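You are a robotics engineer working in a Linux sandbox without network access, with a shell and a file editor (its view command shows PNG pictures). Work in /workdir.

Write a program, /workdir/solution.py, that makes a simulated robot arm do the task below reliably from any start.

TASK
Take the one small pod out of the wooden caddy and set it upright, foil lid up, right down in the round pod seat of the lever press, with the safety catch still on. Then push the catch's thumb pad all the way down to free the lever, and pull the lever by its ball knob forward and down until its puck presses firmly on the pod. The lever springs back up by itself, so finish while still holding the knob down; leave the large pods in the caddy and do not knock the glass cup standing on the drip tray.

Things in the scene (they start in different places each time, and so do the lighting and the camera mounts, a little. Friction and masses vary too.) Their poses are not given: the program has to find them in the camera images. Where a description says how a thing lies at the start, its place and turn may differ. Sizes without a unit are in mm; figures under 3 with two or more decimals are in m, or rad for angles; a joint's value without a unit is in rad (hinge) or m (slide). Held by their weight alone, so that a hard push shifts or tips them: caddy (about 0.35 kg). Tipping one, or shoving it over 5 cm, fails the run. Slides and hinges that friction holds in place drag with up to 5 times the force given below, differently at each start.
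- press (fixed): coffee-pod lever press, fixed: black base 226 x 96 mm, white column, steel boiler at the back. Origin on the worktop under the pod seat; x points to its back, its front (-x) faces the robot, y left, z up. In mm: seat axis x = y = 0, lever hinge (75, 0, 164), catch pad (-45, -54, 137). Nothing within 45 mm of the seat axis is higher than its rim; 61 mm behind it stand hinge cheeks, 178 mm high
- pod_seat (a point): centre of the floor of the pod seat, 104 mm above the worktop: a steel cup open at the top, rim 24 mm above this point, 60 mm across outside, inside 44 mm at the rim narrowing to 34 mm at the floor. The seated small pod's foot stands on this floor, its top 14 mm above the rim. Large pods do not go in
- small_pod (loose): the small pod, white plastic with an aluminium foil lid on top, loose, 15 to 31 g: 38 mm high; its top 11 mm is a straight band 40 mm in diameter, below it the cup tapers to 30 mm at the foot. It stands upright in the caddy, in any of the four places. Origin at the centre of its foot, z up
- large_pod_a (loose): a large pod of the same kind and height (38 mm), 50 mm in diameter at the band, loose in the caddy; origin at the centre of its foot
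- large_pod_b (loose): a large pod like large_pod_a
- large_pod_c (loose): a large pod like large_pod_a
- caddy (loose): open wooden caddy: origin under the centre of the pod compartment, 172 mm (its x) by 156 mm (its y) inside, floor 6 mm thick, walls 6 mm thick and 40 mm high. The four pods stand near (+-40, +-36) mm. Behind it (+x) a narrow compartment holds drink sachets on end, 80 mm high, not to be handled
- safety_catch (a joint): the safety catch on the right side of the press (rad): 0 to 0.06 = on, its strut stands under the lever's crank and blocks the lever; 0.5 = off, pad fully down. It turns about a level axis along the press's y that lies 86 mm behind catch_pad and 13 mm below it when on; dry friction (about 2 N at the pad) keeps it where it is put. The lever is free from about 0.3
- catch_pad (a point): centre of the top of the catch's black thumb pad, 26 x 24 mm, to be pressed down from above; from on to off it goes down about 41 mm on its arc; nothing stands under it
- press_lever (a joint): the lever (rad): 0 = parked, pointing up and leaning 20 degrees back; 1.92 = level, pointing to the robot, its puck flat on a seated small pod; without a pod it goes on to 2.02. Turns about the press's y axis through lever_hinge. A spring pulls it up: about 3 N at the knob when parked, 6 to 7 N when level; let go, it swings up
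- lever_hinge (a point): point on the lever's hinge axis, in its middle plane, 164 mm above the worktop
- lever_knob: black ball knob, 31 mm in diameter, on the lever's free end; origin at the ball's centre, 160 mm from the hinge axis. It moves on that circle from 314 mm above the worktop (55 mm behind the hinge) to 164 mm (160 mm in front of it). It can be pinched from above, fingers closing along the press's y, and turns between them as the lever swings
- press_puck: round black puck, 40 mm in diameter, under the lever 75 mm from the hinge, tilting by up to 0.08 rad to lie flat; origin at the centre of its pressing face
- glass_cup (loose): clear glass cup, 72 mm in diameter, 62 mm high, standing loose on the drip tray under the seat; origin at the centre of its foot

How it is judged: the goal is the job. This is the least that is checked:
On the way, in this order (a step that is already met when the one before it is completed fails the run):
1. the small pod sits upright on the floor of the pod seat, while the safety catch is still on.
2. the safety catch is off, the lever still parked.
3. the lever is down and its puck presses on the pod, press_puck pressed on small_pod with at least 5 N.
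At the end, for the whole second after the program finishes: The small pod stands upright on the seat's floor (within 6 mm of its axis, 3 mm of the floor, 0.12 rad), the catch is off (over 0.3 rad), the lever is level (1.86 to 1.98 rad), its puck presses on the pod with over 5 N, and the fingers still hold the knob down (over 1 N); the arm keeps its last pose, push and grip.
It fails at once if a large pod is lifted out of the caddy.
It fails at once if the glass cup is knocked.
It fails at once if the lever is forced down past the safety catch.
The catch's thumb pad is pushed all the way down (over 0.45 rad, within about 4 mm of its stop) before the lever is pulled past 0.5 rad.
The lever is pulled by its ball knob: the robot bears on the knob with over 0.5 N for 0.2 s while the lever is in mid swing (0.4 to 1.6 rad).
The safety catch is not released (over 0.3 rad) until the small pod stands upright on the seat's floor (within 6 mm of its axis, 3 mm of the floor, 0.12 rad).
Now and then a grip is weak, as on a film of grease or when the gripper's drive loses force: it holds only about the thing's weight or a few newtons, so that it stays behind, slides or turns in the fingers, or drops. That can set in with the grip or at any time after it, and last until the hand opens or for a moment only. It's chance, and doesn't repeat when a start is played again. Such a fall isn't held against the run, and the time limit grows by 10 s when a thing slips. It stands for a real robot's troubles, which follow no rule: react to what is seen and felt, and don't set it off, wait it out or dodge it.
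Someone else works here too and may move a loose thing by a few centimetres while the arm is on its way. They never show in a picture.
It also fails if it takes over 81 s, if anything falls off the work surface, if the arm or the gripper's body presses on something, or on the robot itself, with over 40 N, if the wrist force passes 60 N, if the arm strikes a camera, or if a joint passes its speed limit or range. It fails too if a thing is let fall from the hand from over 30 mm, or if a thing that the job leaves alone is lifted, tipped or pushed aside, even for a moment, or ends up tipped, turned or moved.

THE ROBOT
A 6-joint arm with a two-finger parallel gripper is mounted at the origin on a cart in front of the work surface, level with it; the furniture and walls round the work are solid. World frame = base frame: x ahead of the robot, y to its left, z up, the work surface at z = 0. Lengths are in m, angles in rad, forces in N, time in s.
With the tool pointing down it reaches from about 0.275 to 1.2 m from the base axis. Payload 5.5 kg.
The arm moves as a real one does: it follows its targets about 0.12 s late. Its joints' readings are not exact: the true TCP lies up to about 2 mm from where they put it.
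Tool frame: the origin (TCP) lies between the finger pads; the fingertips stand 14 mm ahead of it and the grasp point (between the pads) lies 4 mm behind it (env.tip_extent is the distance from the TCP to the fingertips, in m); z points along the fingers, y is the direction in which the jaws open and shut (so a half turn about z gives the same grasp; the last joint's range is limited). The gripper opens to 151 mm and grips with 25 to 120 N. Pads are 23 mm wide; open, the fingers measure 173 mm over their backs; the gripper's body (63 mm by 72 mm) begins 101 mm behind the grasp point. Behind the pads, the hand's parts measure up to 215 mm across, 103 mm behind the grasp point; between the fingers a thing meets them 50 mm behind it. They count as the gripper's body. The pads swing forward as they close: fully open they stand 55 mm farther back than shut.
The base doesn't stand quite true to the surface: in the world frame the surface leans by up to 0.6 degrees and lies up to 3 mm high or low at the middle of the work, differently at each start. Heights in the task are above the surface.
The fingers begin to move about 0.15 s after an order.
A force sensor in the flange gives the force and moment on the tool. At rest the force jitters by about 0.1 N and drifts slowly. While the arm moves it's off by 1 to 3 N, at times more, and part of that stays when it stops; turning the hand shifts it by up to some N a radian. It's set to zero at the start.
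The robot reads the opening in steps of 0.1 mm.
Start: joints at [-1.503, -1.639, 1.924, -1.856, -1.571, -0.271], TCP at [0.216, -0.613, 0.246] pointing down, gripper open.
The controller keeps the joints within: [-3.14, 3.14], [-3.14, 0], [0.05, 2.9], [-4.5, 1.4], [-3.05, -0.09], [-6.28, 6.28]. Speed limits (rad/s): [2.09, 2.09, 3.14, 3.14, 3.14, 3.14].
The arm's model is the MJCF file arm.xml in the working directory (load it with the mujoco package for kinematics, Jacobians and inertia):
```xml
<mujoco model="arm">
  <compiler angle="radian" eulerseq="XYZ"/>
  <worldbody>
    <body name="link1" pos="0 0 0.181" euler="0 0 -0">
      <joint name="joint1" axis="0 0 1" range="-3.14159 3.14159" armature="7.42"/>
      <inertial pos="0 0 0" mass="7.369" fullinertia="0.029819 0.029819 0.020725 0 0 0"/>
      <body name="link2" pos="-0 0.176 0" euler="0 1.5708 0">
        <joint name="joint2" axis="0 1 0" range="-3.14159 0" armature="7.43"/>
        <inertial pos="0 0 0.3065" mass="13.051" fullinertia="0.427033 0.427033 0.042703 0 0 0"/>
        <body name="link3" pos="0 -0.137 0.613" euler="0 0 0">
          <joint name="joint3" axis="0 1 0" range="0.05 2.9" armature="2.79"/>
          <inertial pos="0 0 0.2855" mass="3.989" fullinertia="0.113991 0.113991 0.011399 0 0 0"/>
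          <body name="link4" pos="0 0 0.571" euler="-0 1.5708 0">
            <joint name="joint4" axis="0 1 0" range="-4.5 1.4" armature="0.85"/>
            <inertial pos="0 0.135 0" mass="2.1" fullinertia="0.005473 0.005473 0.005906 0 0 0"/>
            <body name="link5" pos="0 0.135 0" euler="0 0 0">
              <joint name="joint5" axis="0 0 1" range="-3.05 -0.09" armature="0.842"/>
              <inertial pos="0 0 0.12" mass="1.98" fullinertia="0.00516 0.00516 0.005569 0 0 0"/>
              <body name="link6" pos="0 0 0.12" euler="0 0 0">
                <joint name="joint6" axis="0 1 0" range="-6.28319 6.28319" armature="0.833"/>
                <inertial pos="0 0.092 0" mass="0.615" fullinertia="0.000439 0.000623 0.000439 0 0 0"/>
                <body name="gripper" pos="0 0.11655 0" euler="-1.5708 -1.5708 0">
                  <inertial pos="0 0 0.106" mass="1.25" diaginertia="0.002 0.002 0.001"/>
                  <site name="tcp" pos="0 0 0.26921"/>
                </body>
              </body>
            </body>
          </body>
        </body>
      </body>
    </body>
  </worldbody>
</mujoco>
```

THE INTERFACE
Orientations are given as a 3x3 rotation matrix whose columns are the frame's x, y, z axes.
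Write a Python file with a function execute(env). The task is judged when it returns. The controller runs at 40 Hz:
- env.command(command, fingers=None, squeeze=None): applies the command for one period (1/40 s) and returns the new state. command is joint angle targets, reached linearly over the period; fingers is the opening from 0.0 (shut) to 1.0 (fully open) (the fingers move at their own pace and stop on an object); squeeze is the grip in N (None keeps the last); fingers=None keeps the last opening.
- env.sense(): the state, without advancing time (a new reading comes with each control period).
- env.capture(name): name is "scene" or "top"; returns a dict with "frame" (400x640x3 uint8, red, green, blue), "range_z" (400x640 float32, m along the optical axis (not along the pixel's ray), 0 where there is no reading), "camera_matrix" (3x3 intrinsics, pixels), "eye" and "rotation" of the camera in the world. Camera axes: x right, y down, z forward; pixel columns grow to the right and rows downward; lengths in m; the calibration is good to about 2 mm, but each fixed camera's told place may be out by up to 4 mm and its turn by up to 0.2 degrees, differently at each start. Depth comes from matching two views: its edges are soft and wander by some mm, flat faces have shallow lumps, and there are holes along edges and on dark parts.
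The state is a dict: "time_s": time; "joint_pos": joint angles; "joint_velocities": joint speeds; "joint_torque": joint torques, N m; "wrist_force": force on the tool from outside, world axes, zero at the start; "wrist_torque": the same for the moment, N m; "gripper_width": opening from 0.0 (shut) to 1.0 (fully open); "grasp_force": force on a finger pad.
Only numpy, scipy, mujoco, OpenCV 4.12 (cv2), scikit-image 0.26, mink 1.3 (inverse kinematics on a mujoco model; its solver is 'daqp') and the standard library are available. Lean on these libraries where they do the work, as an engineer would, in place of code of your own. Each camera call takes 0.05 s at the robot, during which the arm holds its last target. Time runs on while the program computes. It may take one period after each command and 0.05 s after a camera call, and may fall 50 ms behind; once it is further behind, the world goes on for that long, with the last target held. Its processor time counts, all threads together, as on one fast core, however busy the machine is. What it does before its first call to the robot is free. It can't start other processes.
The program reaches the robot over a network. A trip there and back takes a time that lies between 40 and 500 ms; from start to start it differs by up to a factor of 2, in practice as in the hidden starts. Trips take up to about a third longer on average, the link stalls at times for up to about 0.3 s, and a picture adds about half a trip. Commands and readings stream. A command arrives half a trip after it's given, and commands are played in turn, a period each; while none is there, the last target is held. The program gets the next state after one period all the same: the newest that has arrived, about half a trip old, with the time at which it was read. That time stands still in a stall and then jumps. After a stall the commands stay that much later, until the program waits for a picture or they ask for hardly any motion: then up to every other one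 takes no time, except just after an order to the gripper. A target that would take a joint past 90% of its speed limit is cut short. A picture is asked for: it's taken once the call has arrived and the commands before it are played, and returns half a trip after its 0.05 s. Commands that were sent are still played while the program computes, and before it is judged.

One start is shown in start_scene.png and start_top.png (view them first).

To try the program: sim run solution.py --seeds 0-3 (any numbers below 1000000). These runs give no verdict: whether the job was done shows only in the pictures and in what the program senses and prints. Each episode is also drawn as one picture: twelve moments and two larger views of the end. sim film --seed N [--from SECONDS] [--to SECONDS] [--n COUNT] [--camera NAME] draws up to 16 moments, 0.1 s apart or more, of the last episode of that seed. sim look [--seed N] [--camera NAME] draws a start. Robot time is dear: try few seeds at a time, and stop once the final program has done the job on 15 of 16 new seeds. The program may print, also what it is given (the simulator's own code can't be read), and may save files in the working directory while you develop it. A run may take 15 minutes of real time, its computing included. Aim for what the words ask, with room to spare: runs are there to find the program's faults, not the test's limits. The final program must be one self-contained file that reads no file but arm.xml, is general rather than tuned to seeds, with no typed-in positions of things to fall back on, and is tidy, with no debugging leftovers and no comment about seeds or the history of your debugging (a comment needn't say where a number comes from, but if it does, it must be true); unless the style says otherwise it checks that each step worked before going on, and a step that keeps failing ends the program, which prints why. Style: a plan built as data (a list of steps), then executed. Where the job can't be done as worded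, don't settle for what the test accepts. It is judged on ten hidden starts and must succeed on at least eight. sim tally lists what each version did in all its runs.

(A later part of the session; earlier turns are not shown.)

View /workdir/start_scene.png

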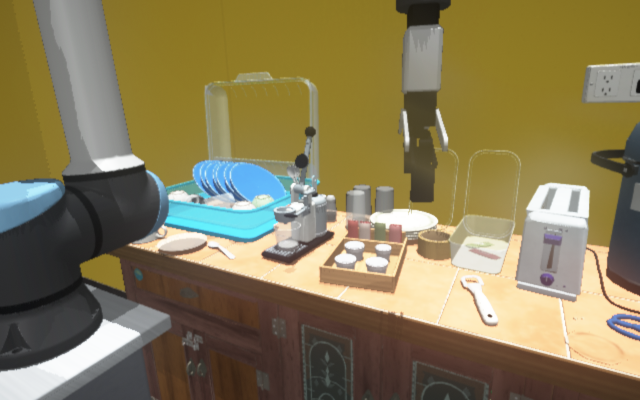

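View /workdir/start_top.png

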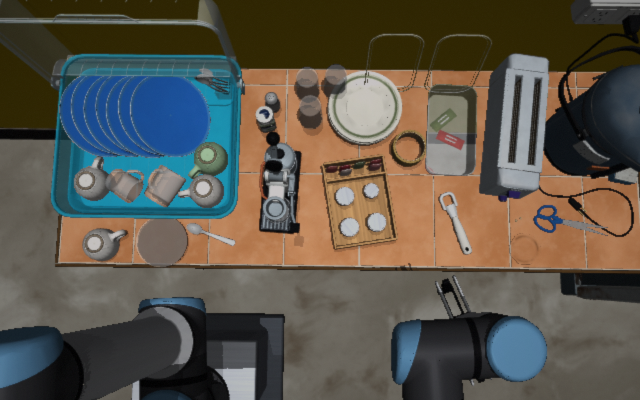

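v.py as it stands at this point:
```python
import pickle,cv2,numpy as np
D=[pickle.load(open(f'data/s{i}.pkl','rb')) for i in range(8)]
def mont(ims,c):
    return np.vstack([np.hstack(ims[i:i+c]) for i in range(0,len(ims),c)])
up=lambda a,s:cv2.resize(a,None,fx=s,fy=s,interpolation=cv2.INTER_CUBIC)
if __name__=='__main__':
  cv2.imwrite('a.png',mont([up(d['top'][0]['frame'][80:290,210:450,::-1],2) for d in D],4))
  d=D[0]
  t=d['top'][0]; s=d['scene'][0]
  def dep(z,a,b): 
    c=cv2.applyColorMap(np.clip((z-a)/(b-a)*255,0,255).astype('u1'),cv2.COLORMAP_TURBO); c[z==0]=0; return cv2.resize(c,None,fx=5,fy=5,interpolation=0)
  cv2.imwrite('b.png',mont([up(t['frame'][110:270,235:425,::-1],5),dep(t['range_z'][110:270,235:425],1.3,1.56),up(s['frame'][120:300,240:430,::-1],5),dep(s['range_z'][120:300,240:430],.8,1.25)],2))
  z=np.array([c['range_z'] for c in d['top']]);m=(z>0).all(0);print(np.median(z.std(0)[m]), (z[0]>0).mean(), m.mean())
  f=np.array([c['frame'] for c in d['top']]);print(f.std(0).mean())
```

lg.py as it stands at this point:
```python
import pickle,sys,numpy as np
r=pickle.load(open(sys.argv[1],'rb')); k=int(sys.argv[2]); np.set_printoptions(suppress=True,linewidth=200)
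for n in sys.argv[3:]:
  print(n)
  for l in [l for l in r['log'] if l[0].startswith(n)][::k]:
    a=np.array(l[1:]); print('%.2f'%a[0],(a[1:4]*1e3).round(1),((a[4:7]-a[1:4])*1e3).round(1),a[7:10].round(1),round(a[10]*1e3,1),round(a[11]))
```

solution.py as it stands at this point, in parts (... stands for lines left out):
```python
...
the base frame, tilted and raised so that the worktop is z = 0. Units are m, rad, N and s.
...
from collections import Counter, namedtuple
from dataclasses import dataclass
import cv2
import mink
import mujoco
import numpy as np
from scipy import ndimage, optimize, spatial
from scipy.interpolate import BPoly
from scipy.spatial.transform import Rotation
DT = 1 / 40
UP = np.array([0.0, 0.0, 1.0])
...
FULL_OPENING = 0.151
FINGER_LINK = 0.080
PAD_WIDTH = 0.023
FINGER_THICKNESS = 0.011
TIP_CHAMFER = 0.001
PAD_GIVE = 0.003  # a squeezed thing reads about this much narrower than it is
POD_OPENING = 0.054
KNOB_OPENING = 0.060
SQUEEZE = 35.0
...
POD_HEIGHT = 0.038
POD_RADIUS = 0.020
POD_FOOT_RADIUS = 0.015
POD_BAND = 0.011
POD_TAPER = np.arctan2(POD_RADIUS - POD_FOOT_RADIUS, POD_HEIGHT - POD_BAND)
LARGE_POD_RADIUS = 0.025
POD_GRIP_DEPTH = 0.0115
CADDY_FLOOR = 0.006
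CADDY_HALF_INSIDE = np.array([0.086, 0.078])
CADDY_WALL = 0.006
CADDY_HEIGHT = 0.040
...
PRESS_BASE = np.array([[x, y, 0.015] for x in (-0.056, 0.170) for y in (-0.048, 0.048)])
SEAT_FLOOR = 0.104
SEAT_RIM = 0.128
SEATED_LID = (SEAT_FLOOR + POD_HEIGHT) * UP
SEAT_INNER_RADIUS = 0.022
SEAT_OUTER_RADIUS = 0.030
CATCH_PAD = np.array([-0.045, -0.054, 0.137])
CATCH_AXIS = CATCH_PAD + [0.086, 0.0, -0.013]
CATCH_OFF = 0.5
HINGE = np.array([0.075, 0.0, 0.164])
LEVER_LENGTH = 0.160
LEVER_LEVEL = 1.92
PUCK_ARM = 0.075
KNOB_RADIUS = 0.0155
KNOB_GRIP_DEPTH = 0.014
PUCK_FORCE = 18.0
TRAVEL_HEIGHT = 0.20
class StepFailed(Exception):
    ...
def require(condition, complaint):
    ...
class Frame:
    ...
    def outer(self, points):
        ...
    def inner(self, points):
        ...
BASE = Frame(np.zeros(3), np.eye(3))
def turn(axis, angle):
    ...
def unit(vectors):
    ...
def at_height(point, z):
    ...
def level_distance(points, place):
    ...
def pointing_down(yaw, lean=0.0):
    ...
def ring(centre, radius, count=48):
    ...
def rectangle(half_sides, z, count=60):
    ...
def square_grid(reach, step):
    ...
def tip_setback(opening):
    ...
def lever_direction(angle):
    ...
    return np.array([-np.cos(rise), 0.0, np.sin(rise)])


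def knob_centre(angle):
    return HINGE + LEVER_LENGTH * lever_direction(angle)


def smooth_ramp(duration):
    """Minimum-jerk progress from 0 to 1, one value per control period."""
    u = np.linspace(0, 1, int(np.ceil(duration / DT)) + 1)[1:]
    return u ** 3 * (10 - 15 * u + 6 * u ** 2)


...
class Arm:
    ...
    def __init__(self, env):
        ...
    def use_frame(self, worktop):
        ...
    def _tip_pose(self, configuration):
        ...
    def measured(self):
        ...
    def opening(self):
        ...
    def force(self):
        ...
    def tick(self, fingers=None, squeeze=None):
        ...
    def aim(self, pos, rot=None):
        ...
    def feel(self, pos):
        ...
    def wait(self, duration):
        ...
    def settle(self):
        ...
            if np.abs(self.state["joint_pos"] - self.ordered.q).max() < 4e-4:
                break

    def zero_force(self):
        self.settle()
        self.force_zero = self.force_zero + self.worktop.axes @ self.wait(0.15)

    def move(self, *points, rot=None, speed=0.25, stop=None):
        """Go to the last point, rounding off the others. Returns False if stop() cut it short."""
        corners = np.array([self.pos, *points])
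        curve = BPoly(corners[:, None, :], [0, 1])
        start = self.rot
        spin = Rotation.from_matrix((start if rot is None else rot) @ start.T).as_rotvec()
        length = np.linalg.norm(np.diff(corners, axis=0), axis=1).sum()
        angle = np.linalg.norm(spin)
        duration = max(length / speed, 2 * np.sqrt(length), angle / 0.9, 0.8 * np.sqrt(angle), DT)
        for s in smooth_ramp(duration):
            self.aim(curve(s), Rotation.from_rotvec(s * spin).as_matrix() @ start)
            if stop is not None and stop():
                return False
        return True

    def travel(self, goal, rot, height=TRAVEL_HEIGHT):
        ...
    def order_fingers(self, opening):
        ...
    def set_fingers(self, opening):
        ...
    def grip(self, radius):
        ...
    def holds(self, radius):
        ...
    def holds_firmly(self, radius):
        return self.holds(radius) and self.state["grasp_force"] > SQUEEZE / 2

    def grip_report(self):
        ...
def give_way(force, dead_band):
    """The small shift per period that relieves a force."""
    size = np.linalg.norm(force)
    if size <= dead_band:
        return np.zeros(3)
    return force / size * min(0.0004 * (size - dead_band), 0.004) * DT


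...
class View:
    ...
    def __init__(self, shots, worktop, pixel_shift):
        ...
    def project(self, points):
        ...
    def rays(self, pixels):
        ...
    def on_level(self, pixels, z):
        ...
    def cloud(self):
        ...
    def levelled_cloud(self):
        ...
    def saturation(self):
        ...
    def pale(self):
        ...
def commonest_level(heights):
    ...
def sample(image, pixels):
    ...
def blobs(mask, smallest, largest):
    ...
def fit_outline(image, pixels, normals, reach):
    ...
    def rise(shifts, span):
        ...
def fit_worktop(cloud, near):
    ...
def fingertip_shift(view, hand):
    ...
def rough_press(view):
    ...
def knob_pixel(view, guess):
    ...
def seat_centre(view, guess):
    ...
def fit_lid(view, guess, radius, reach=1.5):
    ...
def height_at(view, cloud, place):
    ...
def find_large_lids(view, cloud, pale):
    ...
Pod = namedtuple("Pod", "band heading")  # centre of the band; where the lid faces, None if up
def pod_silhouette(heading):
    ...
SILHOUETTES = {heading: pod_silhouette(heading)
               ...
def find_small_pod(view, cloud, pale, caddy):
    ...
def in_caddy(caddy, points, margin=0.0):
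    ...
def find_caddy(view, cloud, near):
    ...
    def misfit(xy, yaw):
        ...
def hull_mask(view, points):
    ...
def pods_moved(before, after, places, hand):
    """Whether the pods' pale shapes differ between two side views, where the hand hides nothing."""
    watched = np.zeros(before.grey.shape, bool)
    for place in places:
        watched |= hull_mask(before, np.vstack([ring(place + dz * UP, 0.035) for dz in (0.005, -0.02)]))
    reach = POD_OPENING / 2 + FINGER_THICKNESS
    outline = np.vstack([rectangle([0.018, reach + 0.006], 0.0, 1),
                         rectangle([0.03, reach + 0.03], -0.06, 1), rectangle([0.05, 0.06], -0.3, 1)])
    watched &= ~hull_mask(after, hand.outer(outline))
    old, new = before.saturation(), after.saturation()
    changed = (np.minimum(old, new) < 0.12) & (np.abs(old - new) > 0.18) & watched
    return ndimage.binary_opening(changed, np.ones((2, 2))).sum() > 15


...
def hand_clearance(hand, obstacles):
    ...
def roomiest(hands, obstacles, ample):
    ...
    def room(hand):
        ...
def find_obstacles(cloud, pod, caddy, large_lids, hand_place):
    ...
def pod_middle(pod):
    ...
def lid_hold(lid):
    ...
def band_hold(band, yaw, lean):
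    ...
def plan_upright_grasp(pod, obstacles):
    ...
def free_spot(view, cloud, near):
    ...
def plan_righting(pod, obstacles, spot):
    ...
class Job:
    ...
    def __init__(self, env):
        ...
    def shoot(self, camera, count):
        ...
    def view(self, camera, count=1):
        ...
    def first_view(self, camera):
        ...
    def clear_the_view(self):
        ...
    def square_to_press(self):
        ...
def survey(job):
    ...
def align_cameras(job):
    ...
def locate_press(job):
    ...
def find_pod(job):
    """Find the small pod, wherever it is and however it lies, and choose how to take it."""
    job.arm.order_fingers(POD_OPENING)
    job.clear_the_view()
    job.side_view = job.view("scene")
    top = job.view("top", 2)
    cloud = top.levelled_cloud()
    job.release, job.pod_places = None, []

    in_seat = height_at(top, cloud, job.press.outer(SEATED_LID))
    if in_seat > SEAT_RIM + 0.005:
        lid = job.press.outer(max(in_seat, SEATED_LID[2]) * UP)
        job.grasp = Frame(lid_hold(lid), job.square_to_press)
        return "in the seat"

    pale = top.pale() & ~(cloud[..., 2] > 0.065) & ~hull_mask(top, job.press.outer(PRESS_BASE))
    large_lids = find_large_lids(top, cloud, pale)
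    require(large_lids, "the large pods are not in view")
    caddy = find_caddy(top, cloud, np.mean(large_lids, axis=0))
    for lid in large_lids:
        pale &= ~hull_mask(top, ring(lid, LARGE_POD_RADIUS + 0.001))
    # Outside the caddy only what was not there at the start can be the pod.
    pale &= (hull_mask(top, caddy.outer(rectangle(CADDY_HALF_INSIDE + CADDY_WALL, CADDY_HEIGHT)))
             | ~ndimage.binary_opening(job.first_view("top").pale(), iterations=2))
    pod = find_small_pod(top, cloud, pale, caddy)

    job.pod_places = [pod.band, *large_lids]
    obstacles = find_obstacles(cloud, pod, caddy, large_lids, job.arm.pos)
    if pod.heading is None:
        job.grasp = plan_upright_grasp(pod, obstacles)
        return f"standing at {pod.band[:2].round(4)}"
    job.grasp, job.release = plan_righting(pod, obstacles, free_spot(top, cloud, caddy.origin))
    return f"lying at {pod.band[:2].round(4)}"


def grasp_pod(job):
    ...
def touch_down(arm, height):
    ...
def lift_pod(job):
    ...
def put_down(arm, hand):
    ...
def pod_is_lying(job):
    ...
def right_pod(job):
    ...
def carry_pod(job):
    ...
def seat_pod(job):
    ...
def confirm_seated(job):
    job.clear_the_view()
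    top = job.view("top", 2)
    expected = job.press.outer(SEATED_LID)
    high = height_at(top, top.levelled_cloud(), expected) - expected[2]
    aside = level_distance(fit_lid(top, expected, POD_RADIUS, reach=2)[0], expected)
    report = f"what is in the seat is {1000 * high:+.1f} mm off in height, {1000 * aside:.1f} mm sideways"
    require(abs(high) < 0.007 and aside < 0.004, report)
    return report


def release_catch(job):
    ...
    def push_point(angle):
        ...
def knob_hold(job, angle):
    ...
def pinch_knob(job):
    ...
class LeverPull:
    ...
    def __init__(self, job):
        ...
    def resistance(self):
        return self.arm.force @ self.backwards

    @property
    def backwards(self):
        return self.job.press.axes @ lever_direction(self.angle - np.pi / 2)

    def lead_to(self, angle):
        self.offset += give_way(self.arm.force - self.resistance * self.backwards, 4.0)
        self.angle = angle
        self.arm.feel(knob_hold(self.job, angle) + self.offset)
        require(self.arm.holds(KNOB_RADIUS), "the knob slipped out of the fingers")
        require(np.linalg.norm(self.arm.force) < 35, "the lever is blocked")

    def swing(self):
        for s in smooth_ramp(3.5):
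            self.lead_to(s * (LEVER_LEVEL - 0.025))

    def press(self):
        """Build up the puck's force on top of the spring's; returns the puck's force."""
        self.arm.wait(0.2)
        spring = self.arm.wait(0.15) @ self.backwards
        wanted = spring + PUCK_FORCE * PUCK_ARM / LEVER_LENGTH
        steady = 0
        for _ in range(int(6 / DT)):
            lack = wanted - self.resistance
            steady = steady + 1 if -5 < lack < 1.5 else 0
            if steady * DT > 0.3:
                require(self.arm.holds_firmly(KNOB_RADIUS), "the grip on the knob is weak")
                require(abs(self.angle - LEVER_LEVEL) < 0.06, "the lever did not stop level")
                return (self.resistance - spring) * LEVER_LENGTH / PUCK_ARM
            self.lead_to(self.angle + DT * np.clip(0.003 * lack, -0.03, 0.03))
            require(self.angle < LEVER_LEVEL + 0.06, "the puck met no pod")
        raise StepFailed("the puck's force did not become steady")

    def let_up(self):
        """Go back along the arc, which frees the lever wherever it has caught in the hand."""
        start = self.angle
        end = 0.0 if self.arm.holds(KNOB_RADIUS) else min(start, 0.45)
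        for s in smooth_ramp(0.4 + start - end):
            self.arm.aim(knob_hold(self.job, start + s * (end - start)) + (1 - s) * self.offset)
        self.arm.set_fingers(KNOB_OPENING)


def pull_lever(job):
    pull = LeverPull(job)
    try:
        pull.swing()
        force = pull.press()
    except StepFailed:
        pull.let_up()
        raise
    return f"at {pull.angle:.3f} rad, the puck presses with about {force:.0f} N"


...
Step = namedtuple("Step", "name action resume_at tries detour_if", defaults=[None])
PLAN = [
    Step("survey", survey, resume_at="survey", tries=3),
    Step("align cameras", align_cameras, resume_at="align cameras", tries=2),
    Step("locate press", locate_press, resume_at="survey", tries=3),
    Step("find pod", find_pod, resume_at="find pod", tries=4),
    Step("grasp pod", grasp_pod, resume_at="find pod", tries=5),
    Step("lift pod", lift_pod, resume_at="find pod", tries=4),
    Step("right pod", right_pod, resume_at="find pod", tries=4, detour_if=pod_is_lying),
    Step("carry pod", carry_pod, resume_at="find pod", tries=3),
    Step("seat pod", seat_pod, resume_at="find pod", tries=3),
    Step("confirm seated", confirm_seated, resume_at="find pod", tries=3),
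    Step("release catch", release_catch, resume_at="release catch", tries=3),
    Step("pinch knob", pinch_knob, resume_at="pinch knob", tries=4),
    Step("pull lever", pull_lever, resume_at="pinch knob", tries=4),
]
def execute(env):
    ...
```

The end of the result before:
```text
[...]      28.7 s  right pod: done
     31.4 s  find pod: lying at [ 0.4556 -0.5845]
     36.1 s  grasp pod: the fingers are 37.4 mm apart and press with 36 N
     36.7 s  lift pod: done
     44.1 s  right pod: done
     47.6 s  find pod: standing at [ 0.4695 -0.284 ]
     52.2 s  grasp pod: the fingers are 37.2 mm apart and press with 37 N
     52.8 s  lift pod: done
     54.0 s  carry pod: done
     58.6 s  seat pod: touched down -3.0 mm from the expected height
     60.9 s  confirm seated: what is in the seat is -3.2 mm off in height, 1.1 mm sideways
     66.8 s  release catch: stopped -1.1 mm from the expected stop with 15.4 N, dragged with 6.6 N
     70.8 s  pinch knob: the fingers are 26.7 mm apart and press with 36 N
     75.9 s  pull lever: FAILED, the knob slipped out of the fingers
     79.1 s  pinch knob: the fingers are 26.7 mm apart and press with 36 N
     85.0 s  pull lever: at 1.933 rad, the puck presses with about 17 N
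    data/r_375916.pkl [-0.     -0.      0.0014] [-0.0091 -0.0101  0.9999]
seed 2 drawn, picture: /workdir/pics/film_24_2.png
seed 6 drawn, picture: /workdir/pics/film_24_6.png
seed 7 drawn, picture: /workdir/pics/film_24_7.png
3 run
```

```bash
cd /workdir; cat > o8.py <<'E'
from v import *
import glob
from solution import *
ims=[]
for f in glob.glob('data/r_*'):
  r=pickle.load(open(f,'rb')); S=[c for s,m,c in r['shots'] if s=='confirm seated']
  for i in range(0,len(S),2):
    v=View(S[i:i+2],Frame(*r['wt']),r['ps']['top']); e=Frame(*r['press']).outer(SEATED_LID)
    print(f,[((fit_lid(v,e,.02,k)[0]-e)[:2].round(4),round(fit_lid(v,e,.02,k)[1])) for k in (.5,1,1.5,2)])
    g=v.project(e+np.pad(square_grid(0.05, 0.001), ((0, 0), (0, 1))).reshape(101, 101, 3))
    ims.append(up(np.dstack([sample(v.rgb[...,k],g) for k in (2,1,0)]).astype('u1'),3))
cv2.imwrite('a.png',np.hstack(ims[:7]))
E
python o8.py; python lg.py data/r_378410.pkl 6 seat;  python lg.py data/r_375916.pkl 8 seat
```

View /workdir/a.png

View /workdir/pics/film_24_7.png

```text
data/r_375916.pkl [(array([-0.0011, -0.0002]), 36), (array([-0.0011, -0.0002]), 36), (array([-0.0011, -0.0002]), 36), (array([-0.0011, -0.0002]), 36)]
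data/r_407644.pkl [(array([-0.0011, -0.    ]), 49), (array([-0.0011, -0.    ]), 49), (array([-0.0011, -0.    ]), 49), (array([-0.0011, -0.    ]), 49)]
data/r_551319.pkl [(array([-0.0012, -0.0006]), 33), (array([-0.0012, -0.0006]), 33), (array([-0.0012, -0.0006]), 33), (array([-0.0012, -0.0006]), 33)]
data/r_245974.pkl [(array([-0.0011,  0.001 ]), 56), (array([-0.0011,  0.001 ]), 56), (array([-0.0011,  0.001 ]), 56), (array([-0.0011,  0.001 ]), 56)]
data/r_378410.pkl [(array([-0.0005, -0.0005]), 12), (array([-0.0005, -0.0005]), 12), (array([-0.0005, -0.0005]), 12), (array([0.0038, 0.0065]), 22)]
data/r_378410.pkl [(array([-0.0005, -0.0005]), 13), (array([-0.0005, -0.0005]), 13), (array([-0.0005, -0.0005]), 13), (array([-0.0005, -0.0005]), 13)]
seat
38.44 [ 455.4 -183.   179.9] [ 0.5 -4.9  0.5] [-0.7  1.7 -0.2] 37.3 36
38.59 [ 455.4 -183.   166.6] [ 0.1 -0.4 12.8] [-0.7  0.5  0. ] 37.3 36
38.74 [ 455.4 -183.   162. ] [ 0.1 -0.1  6.4] [ 0.2 -0.4 -2. ] 37.3 36
38.89 [ 455.4 -183.   162. ] [-0.2  0.2  0.3] [-0.5  0.4 -1.4] 37.3 36
39.04 [ 455.4 -183.   162. ] [-0.  0. -0.] [-0.8  0.6 -0.7] 37.3 36
39.19 [ 455.4 -183.   160.9] [-0.   0.   1.1] [-0.2 -0.   0.2] 37.3 36
39.33 [ 455.4 -183.   157.6] [ 0.  -0.   3.5] [ 0.2 -0.2  0.4] 37.3 36
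39.49 [ 455.4 -183.   154.3] [-0.   0.   3.6] [-0.1 -0.1  0.6] 37.3 36
39.63 [ 455.4 -183.   151. ] [-0.   0.   3.8] [-0.5 -0.9  0. ] 37.3 36
39.79 [ 455.4 -183.   147.7] [-0.   0.   3.6] [ 0.5 -0.3 -0.2] 37.3 36
39.94 [ 455.4 -183.   144.4] [-0.   0.   3.6] [ 1.  -0.3 -0.2] 37.3 36
40.09 [ 455.4 -183.   141.1] [-0.  -0.   3.6] [ 0.6 -0.1  0. ] 37.3 36
40.24 [ 455.4 -183.   138.2] [-0.   0.   3.1] [ 0.3 -0.   0.6] 37.3 36
40.39 [ 455.4 -183.   136. ] [-0.   0.   2.5] [-0.  -0.2 -0.5] 37.3 36
40.54 [ 455.4 -183.   134.2] [-0.  0.  2.] [ 0.4 -0.2 -0.2] 37.3 36
40.69 [ 455.4 -183.   132.8] [-0.   0.   1.6] [ 0.5 -0.5  0.2] 37.3 36
40.84 [ 455.4 -183.   131.7] [-0.   0.   1.2] [ 0.4 -0.1 -0.5] 37.3 36
40.99 [ 455.4 -183.   130.8] [-0.  0.  1.] [ 0.7 -0.5 -0.2] 37.3 36
41.14 [ 455.4 -183.   130.1] [-0.   0.   0.8] [ 0.3 -0.5 -0.7] 37.3 36
41.29 [ 455.4 -183.   129.5] [-0.   0.   0.7] [ 0.8 -0.5 -0.5] 37.3 36
41.44 [ 455.4 -183.   128.9] [-0.   0.   0.6] [ 0.5 -0.7 -0.4] 37.3 36
41.59 [ 455.4 -183.   128.3] [0.  0.  0.7] [-0.2 -0.   2.9] 37.3 36
41.74 [ 455.4 -183.   128.9] [ 0.2 -0.2 -0.1] [-2.5  1.6  9. ] 37.3 36
41.89 [ 455.4 -183.   128.9] [ 0.1 -0.1  0.1] [ 0.3 -0.9  0.5] 37.3 36
50.50 [ 455.4 -183.   179.9] [ 0.3 -0.3  5.6] [0.5 1.  0.1] 37.0 36
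50.64 [ 455.4 -183.   166.6] [-0.   0.  13.4] [0.3 0.1 1.2] 37.0 36
50.80 [ 455.4 -183.   162. ] [ 0.1 -0.1  6.4] [ 0.3  0.6 -0.7] 37.0 36
50.95 [ 455.4 -183.   162. ] [-0.2  0.1  0.3] [-0.1  0.  -0.6] 37.0 36
51.10 [ 455.4 -183.   162. ] [-0.  0. -0.] [ 0.   0.5 -0.3] 37.0 36
51.25 [ 455.4 -183.   160.9] [-0.   0.   1.1] [0.1 0.1 0. ] 37.0 36
51.40 [ 455.4 -183.   157.6] [ 0.  -0.   3.4] [-0.2  0.3  1. ] 37.0 36
51.55 [ 455.4 -183.   154.3] [-0.   0.   3.6] [-0.2  0.4  0.1] 37.0 36
51.70 [ 455.4 -183.   151. ] [-0.   0.   3.6] [0.1 0.2 1. ] 37.0 36
51.85 [ 455.4 -183.   147.7] [-0.   0.   3.6] [0.1 0.5 0.9] 37.0 36
52.00 [ 455.4 -183.   144.4] [0.  0.  3.6] [-0.2  0.4  0.8] 37.0 36
52.15 [ 455.4 -183.   141.1] [-0.   0.   3.6] [0.4 0.4 0.6] 37.0 36
52.30 [ 455.4 -183.   138.2] [-0.   0.   3.1] [0.5 0.4 0.8] 37.0 36
52.45 [ 455.4 -183.   136. ] [-0.   0.   2.5] [-0.  -0.2  0.9] 37.0 36
52.60 [ 455.4 -183.   134.2] [-0.  0.  2.] [-0.1  0.1  1. ] 37.0 36
52.75 [ 455.4 -183.   132.8] [-0.   0.   1.6] [-0.1  0.4  0.3] 37.0 36
52.90 [ 455.4 -183.   131.7] [-0.   0.   1.3] [-0.5  0.7  0.7] 37.0 36
53.05 [ 455.4 -183.   130.8] [-0.  0.  1.] [-0.4  0.8  0.7] 37.0 36
53.20 [ 455.4 -183.   130.1] [-0.   0.   0.8] [-0.1  0.4  0.8] 37.0 36
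53.35 [ 455.4 -183.   130.7] [ 0.2 -0.2 -0.1] [-3.   2.5  9.9] 37.0 36
53.50 [ 455.4 -183.   130.7] [ 0.1 -0.1  0. ] [-0.1  0.6  1.6] 37.0 36
seat
54.06 [ 460.9 -175.5  179.9] [ 0.3 -4.5  0.9] [-4.6  2.7 -0.6] 38.1 22
54.26 [ 460.9 -175.5  162.8] [ 0.3 -0.3 13.2] [-3.7  2.  -0.5] 38.1 22
54.46 [ 460.9 -175.5  162. ] [-0.2  0.2  0.7] [-4.   1.9 -1.4] 38.1 22
54.66 [ 460.9 -175.5  162. ] [-0.  0. -0.] [-4.5  1.7 -0.3] 38.1 22
54.86 [ 460.9 -175.5  159.2] [ 0.  -0.   2.5] [ 0.1 -0.1  0.3] 38.1 22
55.06 [ 460.9 -175.5  154.8] [ 0.  -0.   3.2] [-0.  -0.  -0.1] 38.1 22
55.26 [ 460.9 -175.5  150.4] [-0.   0.   3.2] [ 0.9 -0.  -0.2] 38.1 22
55.46 [ 460.9 -175.5  146. ] [-0.   0.   3.2] [ 0.9  0.2 -0.2] 38.1 22
55.66 [ 460.9 -175.5  141.6] [-0.   0.   3.2] [0.8 0.5 0.4] 38.1 22
55.86 [ 460.9 -175.5  137.8] [-0.   0.   2.7] [ 0.6 -0.7 -0.3] 38.1 22
56.06 [ 460.9 -175.5  135.1] [-0.  0.  2.] [ 0.4  0.1 -0.7] 38.1 22
56.26 [ 460.9 -175.5  133. ] [-0.   0.   1.4] [ 0.2  0.  -0.5] 38.1 22
56.46 [ 460.9 -175.5  131.5] [-0.  0.  1.] [ 0.1  0.2 -0.1] 38.1 22
56.66 [ 460.9 -175.5  130.4] [-0.   0.   0.8] [-0.4  0.4 -0.1] 38.1 22
56.86 [ 460.9 -175.5  129.6] [-0.   0.   0.6] [-0.4  0.1 -0.1] 38.1 22
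57.06 [ 460.9 -175.5  128.8] [-0.1  0.   0.6] [-0.2  0.   0.3] 38.1 22
57.26 [ 460.9 -175.5  128. ] [-0.1  0.   0.5] [-0.1  0.2  0.4] 38.1 22
57.46 [ 460.9 -175.5  127.2] [ 0.1 -0.1  0.7] [0.2 0.6 2.7] 38.1 22
57.66 [ 460.9 -175.5  126.4] [ 0.2 -0.2  0.8] [0.8 0.6 2.6] 38.1 23
57.86 [ 460.9 -175.5  125.6] [ 0.2 -0.2  0.8] [0.7 0.4 2.9] 38.3 22
58.06 [ 460.9 -175.5  124.8] [ 0.2 -0.2  0.8] [0.5 0.2 2.6] 38.3 22
58.26 [ 460.9 -175.5  124.8] [ 0.3 -0.3  0.1] [-0.9  1.   7.8] 38.4 22
58.46 [ 460.9 -175.5  125. ] [ 0.1 -0.1  0.1] [ 0.3 -0.   1.1] 38.5 18
```

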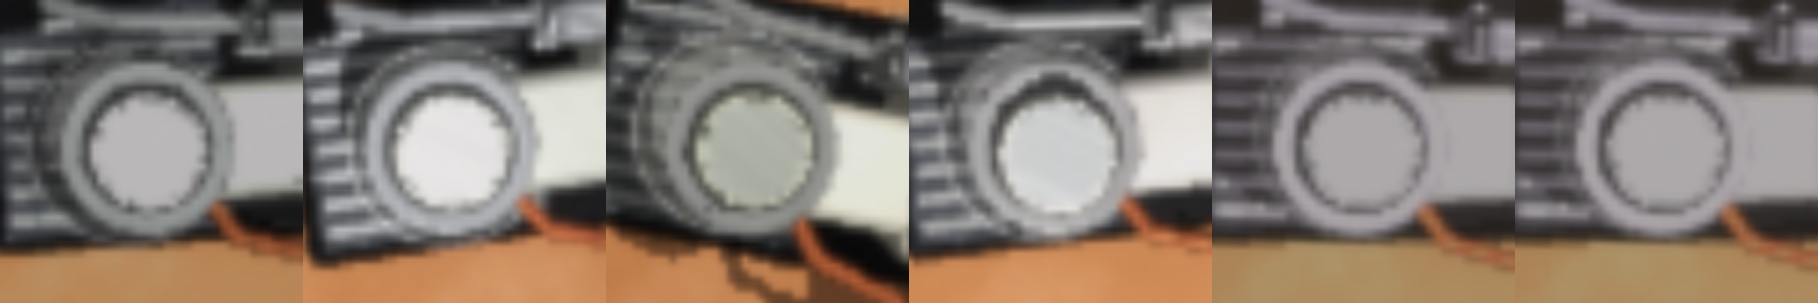

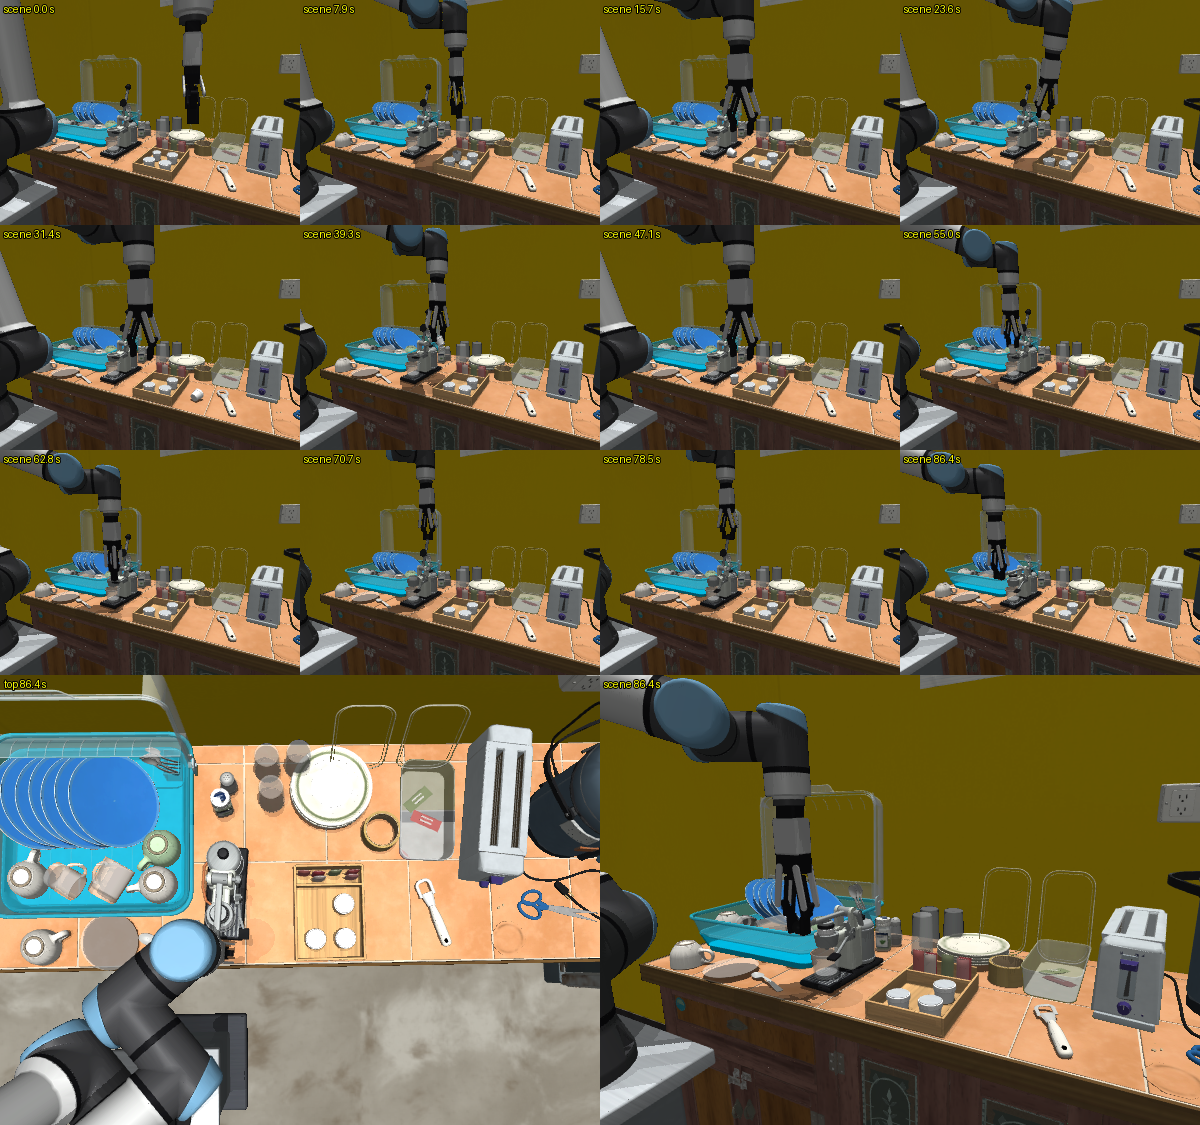

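```bash
cd /workdir; python - <<'E'
s=open('solution.py').read()
def rep(a,b):
    global s
    assert a in s,a; s=s.replace(a,b)
def between(a,b,new):
    global s
    i=s.index(a); j=s.index(b,i); s=s[:i]+new+s[j:]
rep("POD_RADIUS, reach=2)[0], expected","POD_RADIUS, reach=1)[0], expected"); rep("aside < 0.004","aside < 0.0035")
rep("max(in_seat, SEATED","max(in_seat - 0.002, SEATED")
rep("dead_band), 0.004)","dead_band), 0.008)")
rep("> SQUEEZE / 2","> 0.75 * SQUEEZE")
between("def smooth_ramp","# ------",'''def ease(u):
    """Minimum-jerk progress at the share u of a motion's time."""
    return u ** 3 * (10 - 15 * u + 6 * u ** 2)


''')
rep("for s in smooth_ramp(duration):","for s in ease(np.linspace(0, 1, int(np.ceil(duration / DT)) + 1)[1:]):")
between('        require(self.arm.holds(KNOB_RADIUS), "the knob slipped','    def press(self)','''
    def swing(self, end, stop):
        """Swing to an angle, slower where the force grows. Returns whether it got there."""
        start, share = self.angle, 0.0
        duration = 0.5 + 1.5 * abs(end - start)
        for _ in range(int((duration + 3) / DT)):
            share = min(1.0, share + DT / duration * np.interp(self.load, [14, 24], [1, 0]))
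            self.lead_to(start + ease(share) * (end - start))
            if share == 1.0 or self.load > 40 or stop():
                break
        return share == 1.0

    def pull_down(self):
        arrived = self.swing(LEVER_LEVEL - 0.025, stop=self.lost)
        require(not self.lost(), "the knob slipped out of the fingers")
        require(arrived, "the lever is blocked")

''')
rep("def swing(self, end, stop):","def swing(self, end, stop=lambda: False):")
rep('''    def lead_to(''','''    @property
    def load(self):
        return np.linalg.norm(self.arm.force)

    def lost(self):
        return not self.arm.holds(KNOB_RADIUS)

    def lead_to(''')
rep('''            require(self.angle < LEVER''','''            require(not self.lost(), "the knob slipped out of the fingers")
            require(self.angle < LEVER''')
between("        start = self.angle\n        end = 0.0","        self.arm.set_fingers(KNOB_OPENING)\n\n\ndef pull","""        if self.lost():
            self.arm.order_fingers(KNOB_OPENING)
        self.swing(min(self.angle, 0.35))
""")
rep("pull.swing()","pull.pull_down()")
# move(): no caller needs an early stop
rep(", speed=0.25, stop=None):",", speed=0.25):"); rep(" Returns False if stop() cut it short.","")
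rep("""            if stop is not None and stop():
                return False
        return True
""","")
open('solution.py','w').write(s)
E
cat solution.py tail.py | sed 's/    return ndimage.binary_opening(changed, np.ones((2, 2))).sum() > 15/    n=ndimage.binary_opening(changed, np.ones((2, 2))).sum(); print("     changed",n,watched.sum()); return n>15/' > dev.py; sim run dev.py --seeds 8-15 | grep -v -e drawn -e ': done'
```

```text
seed 8: ran (37.02 s, 0.29 s of it while the program computed)
  peaks (forces smoothed over 0.04 s; joint_speed as a share of its limit): {'wrist_N': 18.92, 'joint_speed': 0.61}
  printed:
      4.8 s  locate press: seat at [ 0.4528 -0.1817], turned 0.139 rad
      7.7 s  find pod: standing at [ 0.5209 -0.3931]
         changed 0 1881
     12.0 s  grasp pod: the fingers are 37.4 mm apart and press with 35 N
     17.8 s  seat pod: touched down +0.5 mm from the expected height
     20.2 s  confirm seated: what is in the seat is -1.8 mm off in height, 1.1 mm sideways
     26.0 s  release catch: stopped -0.3 mm from the expected stop with 12.0 N, dragged with 3.3 N
     30.0 s  pinch knob: the fingers are 26.7 mm apart and press with 36 N
     35.7 s  pull lever: at 1.935 rad, the puck presses with about 21 N
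    data/r_225001.pkl [0.     0.     0.0022] [4.4e-03 1.0e-04 1.0e+00]
seed 9: ran (36.2 s, 0.23 s of it while the program computed)
  peaks (forces smoothed over 0.04 s; joint_speed as a share of its limit): {'wrist_N': 19.12, 'joint_speed': 0.73}
  printed:
      4.3 s  locate press: seat at [ 0.4774 -0.2192], turned 0.136 rad
      7.1 s  find pod: standing at [ 0.4926 -0.4226]
         changed 0 2257
     11.3 s  grasp pod: the fingers are 37.2 mm apart and press with 35 N
     16.8 s  seat pod: touched down +1.0 mm from the expected height
     19.0 s  confirm seated: what is in the seat is -1.6 mm off in height, 1.5 mm sideways
     25.2 s  release catch: stopped -2.8 mm from the expected stop with 11.7 N, dragged with 2.6 N
     29.2 s  pinch knob: the fingers are 26.7 mm apart and press with 36 N
     34.9 s  pull lever: at 1.936 rad, the puck presses with about 17 N
    data/r_248615.pkl [0.    0.    0.004] [0.007  0.0047 1.    ]
seed 10: ran (36.71 s, 0.28 s of it while the program computed)
  peaks (forces smoothed over 0.04 s; joint_speed as a share of its limit): {'wrist_N': 18.96, 'joint_speed': 0.52}
  printed:
      4.4 s  locate press: seat at [ 0.4973 -0.1821], turned -0.091 rad
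      7.0 s  find pod: standing at [ 0.491  -0.4371]
         changed 0 2080
     11.2 s  grasp pod: the fingers are 37.3 mm apart and press with 35 N
     17.1 s  seat pod: touched down -0.0 mm from the expected height
     19.5 s  confirm seated: what is in the seat is -1.8 mm off in height, 1.7 mm sideways
     25.5 s  release catch: stopped -1.4 mm from the expected stop with 13.5 N, dragged with 4.6 N
     29.5 s  pinch knob: the fingers are 26.7 mm apart and press with 36 N
     35.4 s  pull lever: at 1.936 rad, the puck presses with about 18 N
    data/r_411562.pkl [ 0.     -0.      0.0083] [ 0.0068 -0.0064  1.    ]
seed 11: ran (35.87 s, 0.27 s of it while the program computed)
  peaks (forces smoothed over 0.04 s; joint_speed as a share of its limit): {'wrist_N': 21.3, 'joint_speed': 0.51}
  printed:
      4.2 s  locate press: seat at [ 0.4404 -0.1865], turned -0.142 rad
      6.8 s  find pod: standing at [ 0.4527 -0.3693]
         changed 0 1778
     11.1 s  grasp pod: the fingers are 37.3 mm apart and press with 35 N
     16.6 s  seat pod: touched down +6.1 mm from the expected height
     18.9 s  confirm seated: what is in the seat is +0.5 mm off in height, 2.2 mm sideways
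     24.9 s  release catch: stopped -1.6 mm from the expected stop with 13.6 N, dragged with 5.2 N
     28.9 s  pinch knob: the fingers are 26.7 mm apart and press with 36 N
     34.5 s  pull lever: at 1.935 rad, the puck presses with about 19 N
    data/r_145379.pkl [-0.      0.     -0.0038] [-0.0023  0.0042  1.    ]
seed 12: ran (36.94 s, 0.2 s of it while the program computed)
  peaks (forces smoothed over 0.04 s; joint_speed as a share of its limit): {'wrist_N': 24.6, 'joint_speed': 0.66}
  printed:
      5.0 s  locate press: seat at [ 0.4213 -0.2455], turned -0.084 rad
      7.6 s  find pod: standing at [ 0.4235 -0.479 ]
         changed 0 1750
     11.9 s  grasp pod: the fingers are 37.2 mm apart and press with 35 N
     17.6 s  seat pod: touched down +6.6 mm from the expected height
     19.7 s  confirm seated: what is in the seat is +0.9 mm off in height, 0.9 mm sideways
     25.7 s  release catch: stopped -2.4 mm from the expected stop with 15.6 N, dragged with 6.7 N
     29.7 s  pinch knob: the fingers are 26.7 mm apart and press with 36 N
     35.6 s  pull lever: at 1.935 rad, the puck presses with about 20 N
    data/r_139598.pkl [-0.      0.     -0.0012] [-0.0076  0.0033  1.    ]
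seed 13: ran (36.77 s, 0.25 s of it while the program computed)
  peaks (forces smoothed over 0.04 s; joint_speed as a share of its limit): {'wrist_N': 20.85, 'joint_speed': 0.54}
  printed:
      4.4 s  locate press: seat at [ 0.4665 -0.197 ], turned -0.051 rad
      7.1 s  find pod: standing at [ 0.5265 -0.44  ]
         changed 0 2076
     11.3 s  grasp pod: the fingers are 37.3 mm apart and press with 35 N
     17.1 s  seat pod: touched down +0.9 mm from the expected height
     19.4 s  confirm seated: what is in the seat is -0.0 mm off in height, 1.6 mm sideways
     25.7 s  release catch: stopped -1.0 mm from the expected stop with 10.6 N, dragged with 1.9 N
     29.8 s  pinch knob: the fingers are 26.7 mm apart and press with 36 N
     35.4 s  pull lever: at 1.935 rad, the puck presses with about 19 N
    data/r_508248.pkl [ 0.     -0.      0.0033] [ 0.0025 -0.002   1.    ]
seed 14: ran (36.91 s, 0.23 s of it while the program computed)
  peaks (forces smoothed over 0.04 s; joint_speed as a share of its limit): {'wrist_N': 18.73, 'joint_speed': 0.54}
  printed:
      4.4 s  locate press: seat at [ 0.4885 -0.1973], turned 0.178 rad
      7.3 s  find pod: standing at [ 0.4093 -0.4542]
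         changed 0 1477
     11.3 s  grasp pod: the fingers are 37.3 mm apart and press with 35 N
     17.2 s  seat pod: touched down +0.9 mm from the expected height
     19.6 s  confirm seated: what is in the seat is -0.4 mm off in height, 1.4 mm sideways
     25.8 s  release catch: stopped -2.0 mm from the expected stop with 10.4 N, dragged with 1.8 N
     29.8 s  pinch knob: the fingers are 26.7 mm apart and press with 36 N
     35.6 s  pull lever: at 1.934 rad, the puck presses with about 18 N
    data/r_114796.pkl [-0.     0.    -0.001] [-0.0026  0.0044  1.    ]
seed 15: ran (18.27 s, 0.45 s of it while the program computed)
  peaks (forces smoothed over 0.04 s; joint_speed as a share of its limit): {'wrist_N': 46.76, 'joint_speed': 0.51}
  printed:
      4.3 s  locate press: seat at [ 0.4219 -0.3006], turned -0.130 rad
      7.0 s  find pod: standing at [ 0.5076 -0.4501]
         changed 0 2286
     11.2 s  grasp pod: the fingers are 37.2 mm apart and press with 35 N
     13.1 s  carry pod: FAILED, the pod slipped out of the fingers
     15.2 s  find pod: FAILED, the small pod is not in view
     15.8 s  find pod: FAILED, the small pod is not in view
     16.4 s  find pod: FAILED, the small pod is not in view
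     16.9 s  find pod: FAILED, the small pod is not in view
    Giving up: 'find pod' did not work in 4 tries (FAILED, the small pod is not in view).
    data/r_180660.pkl [-0.      0.      0.0032] [ 1.0e-04 -8.8e-03  1.0e+00]
8 run
```

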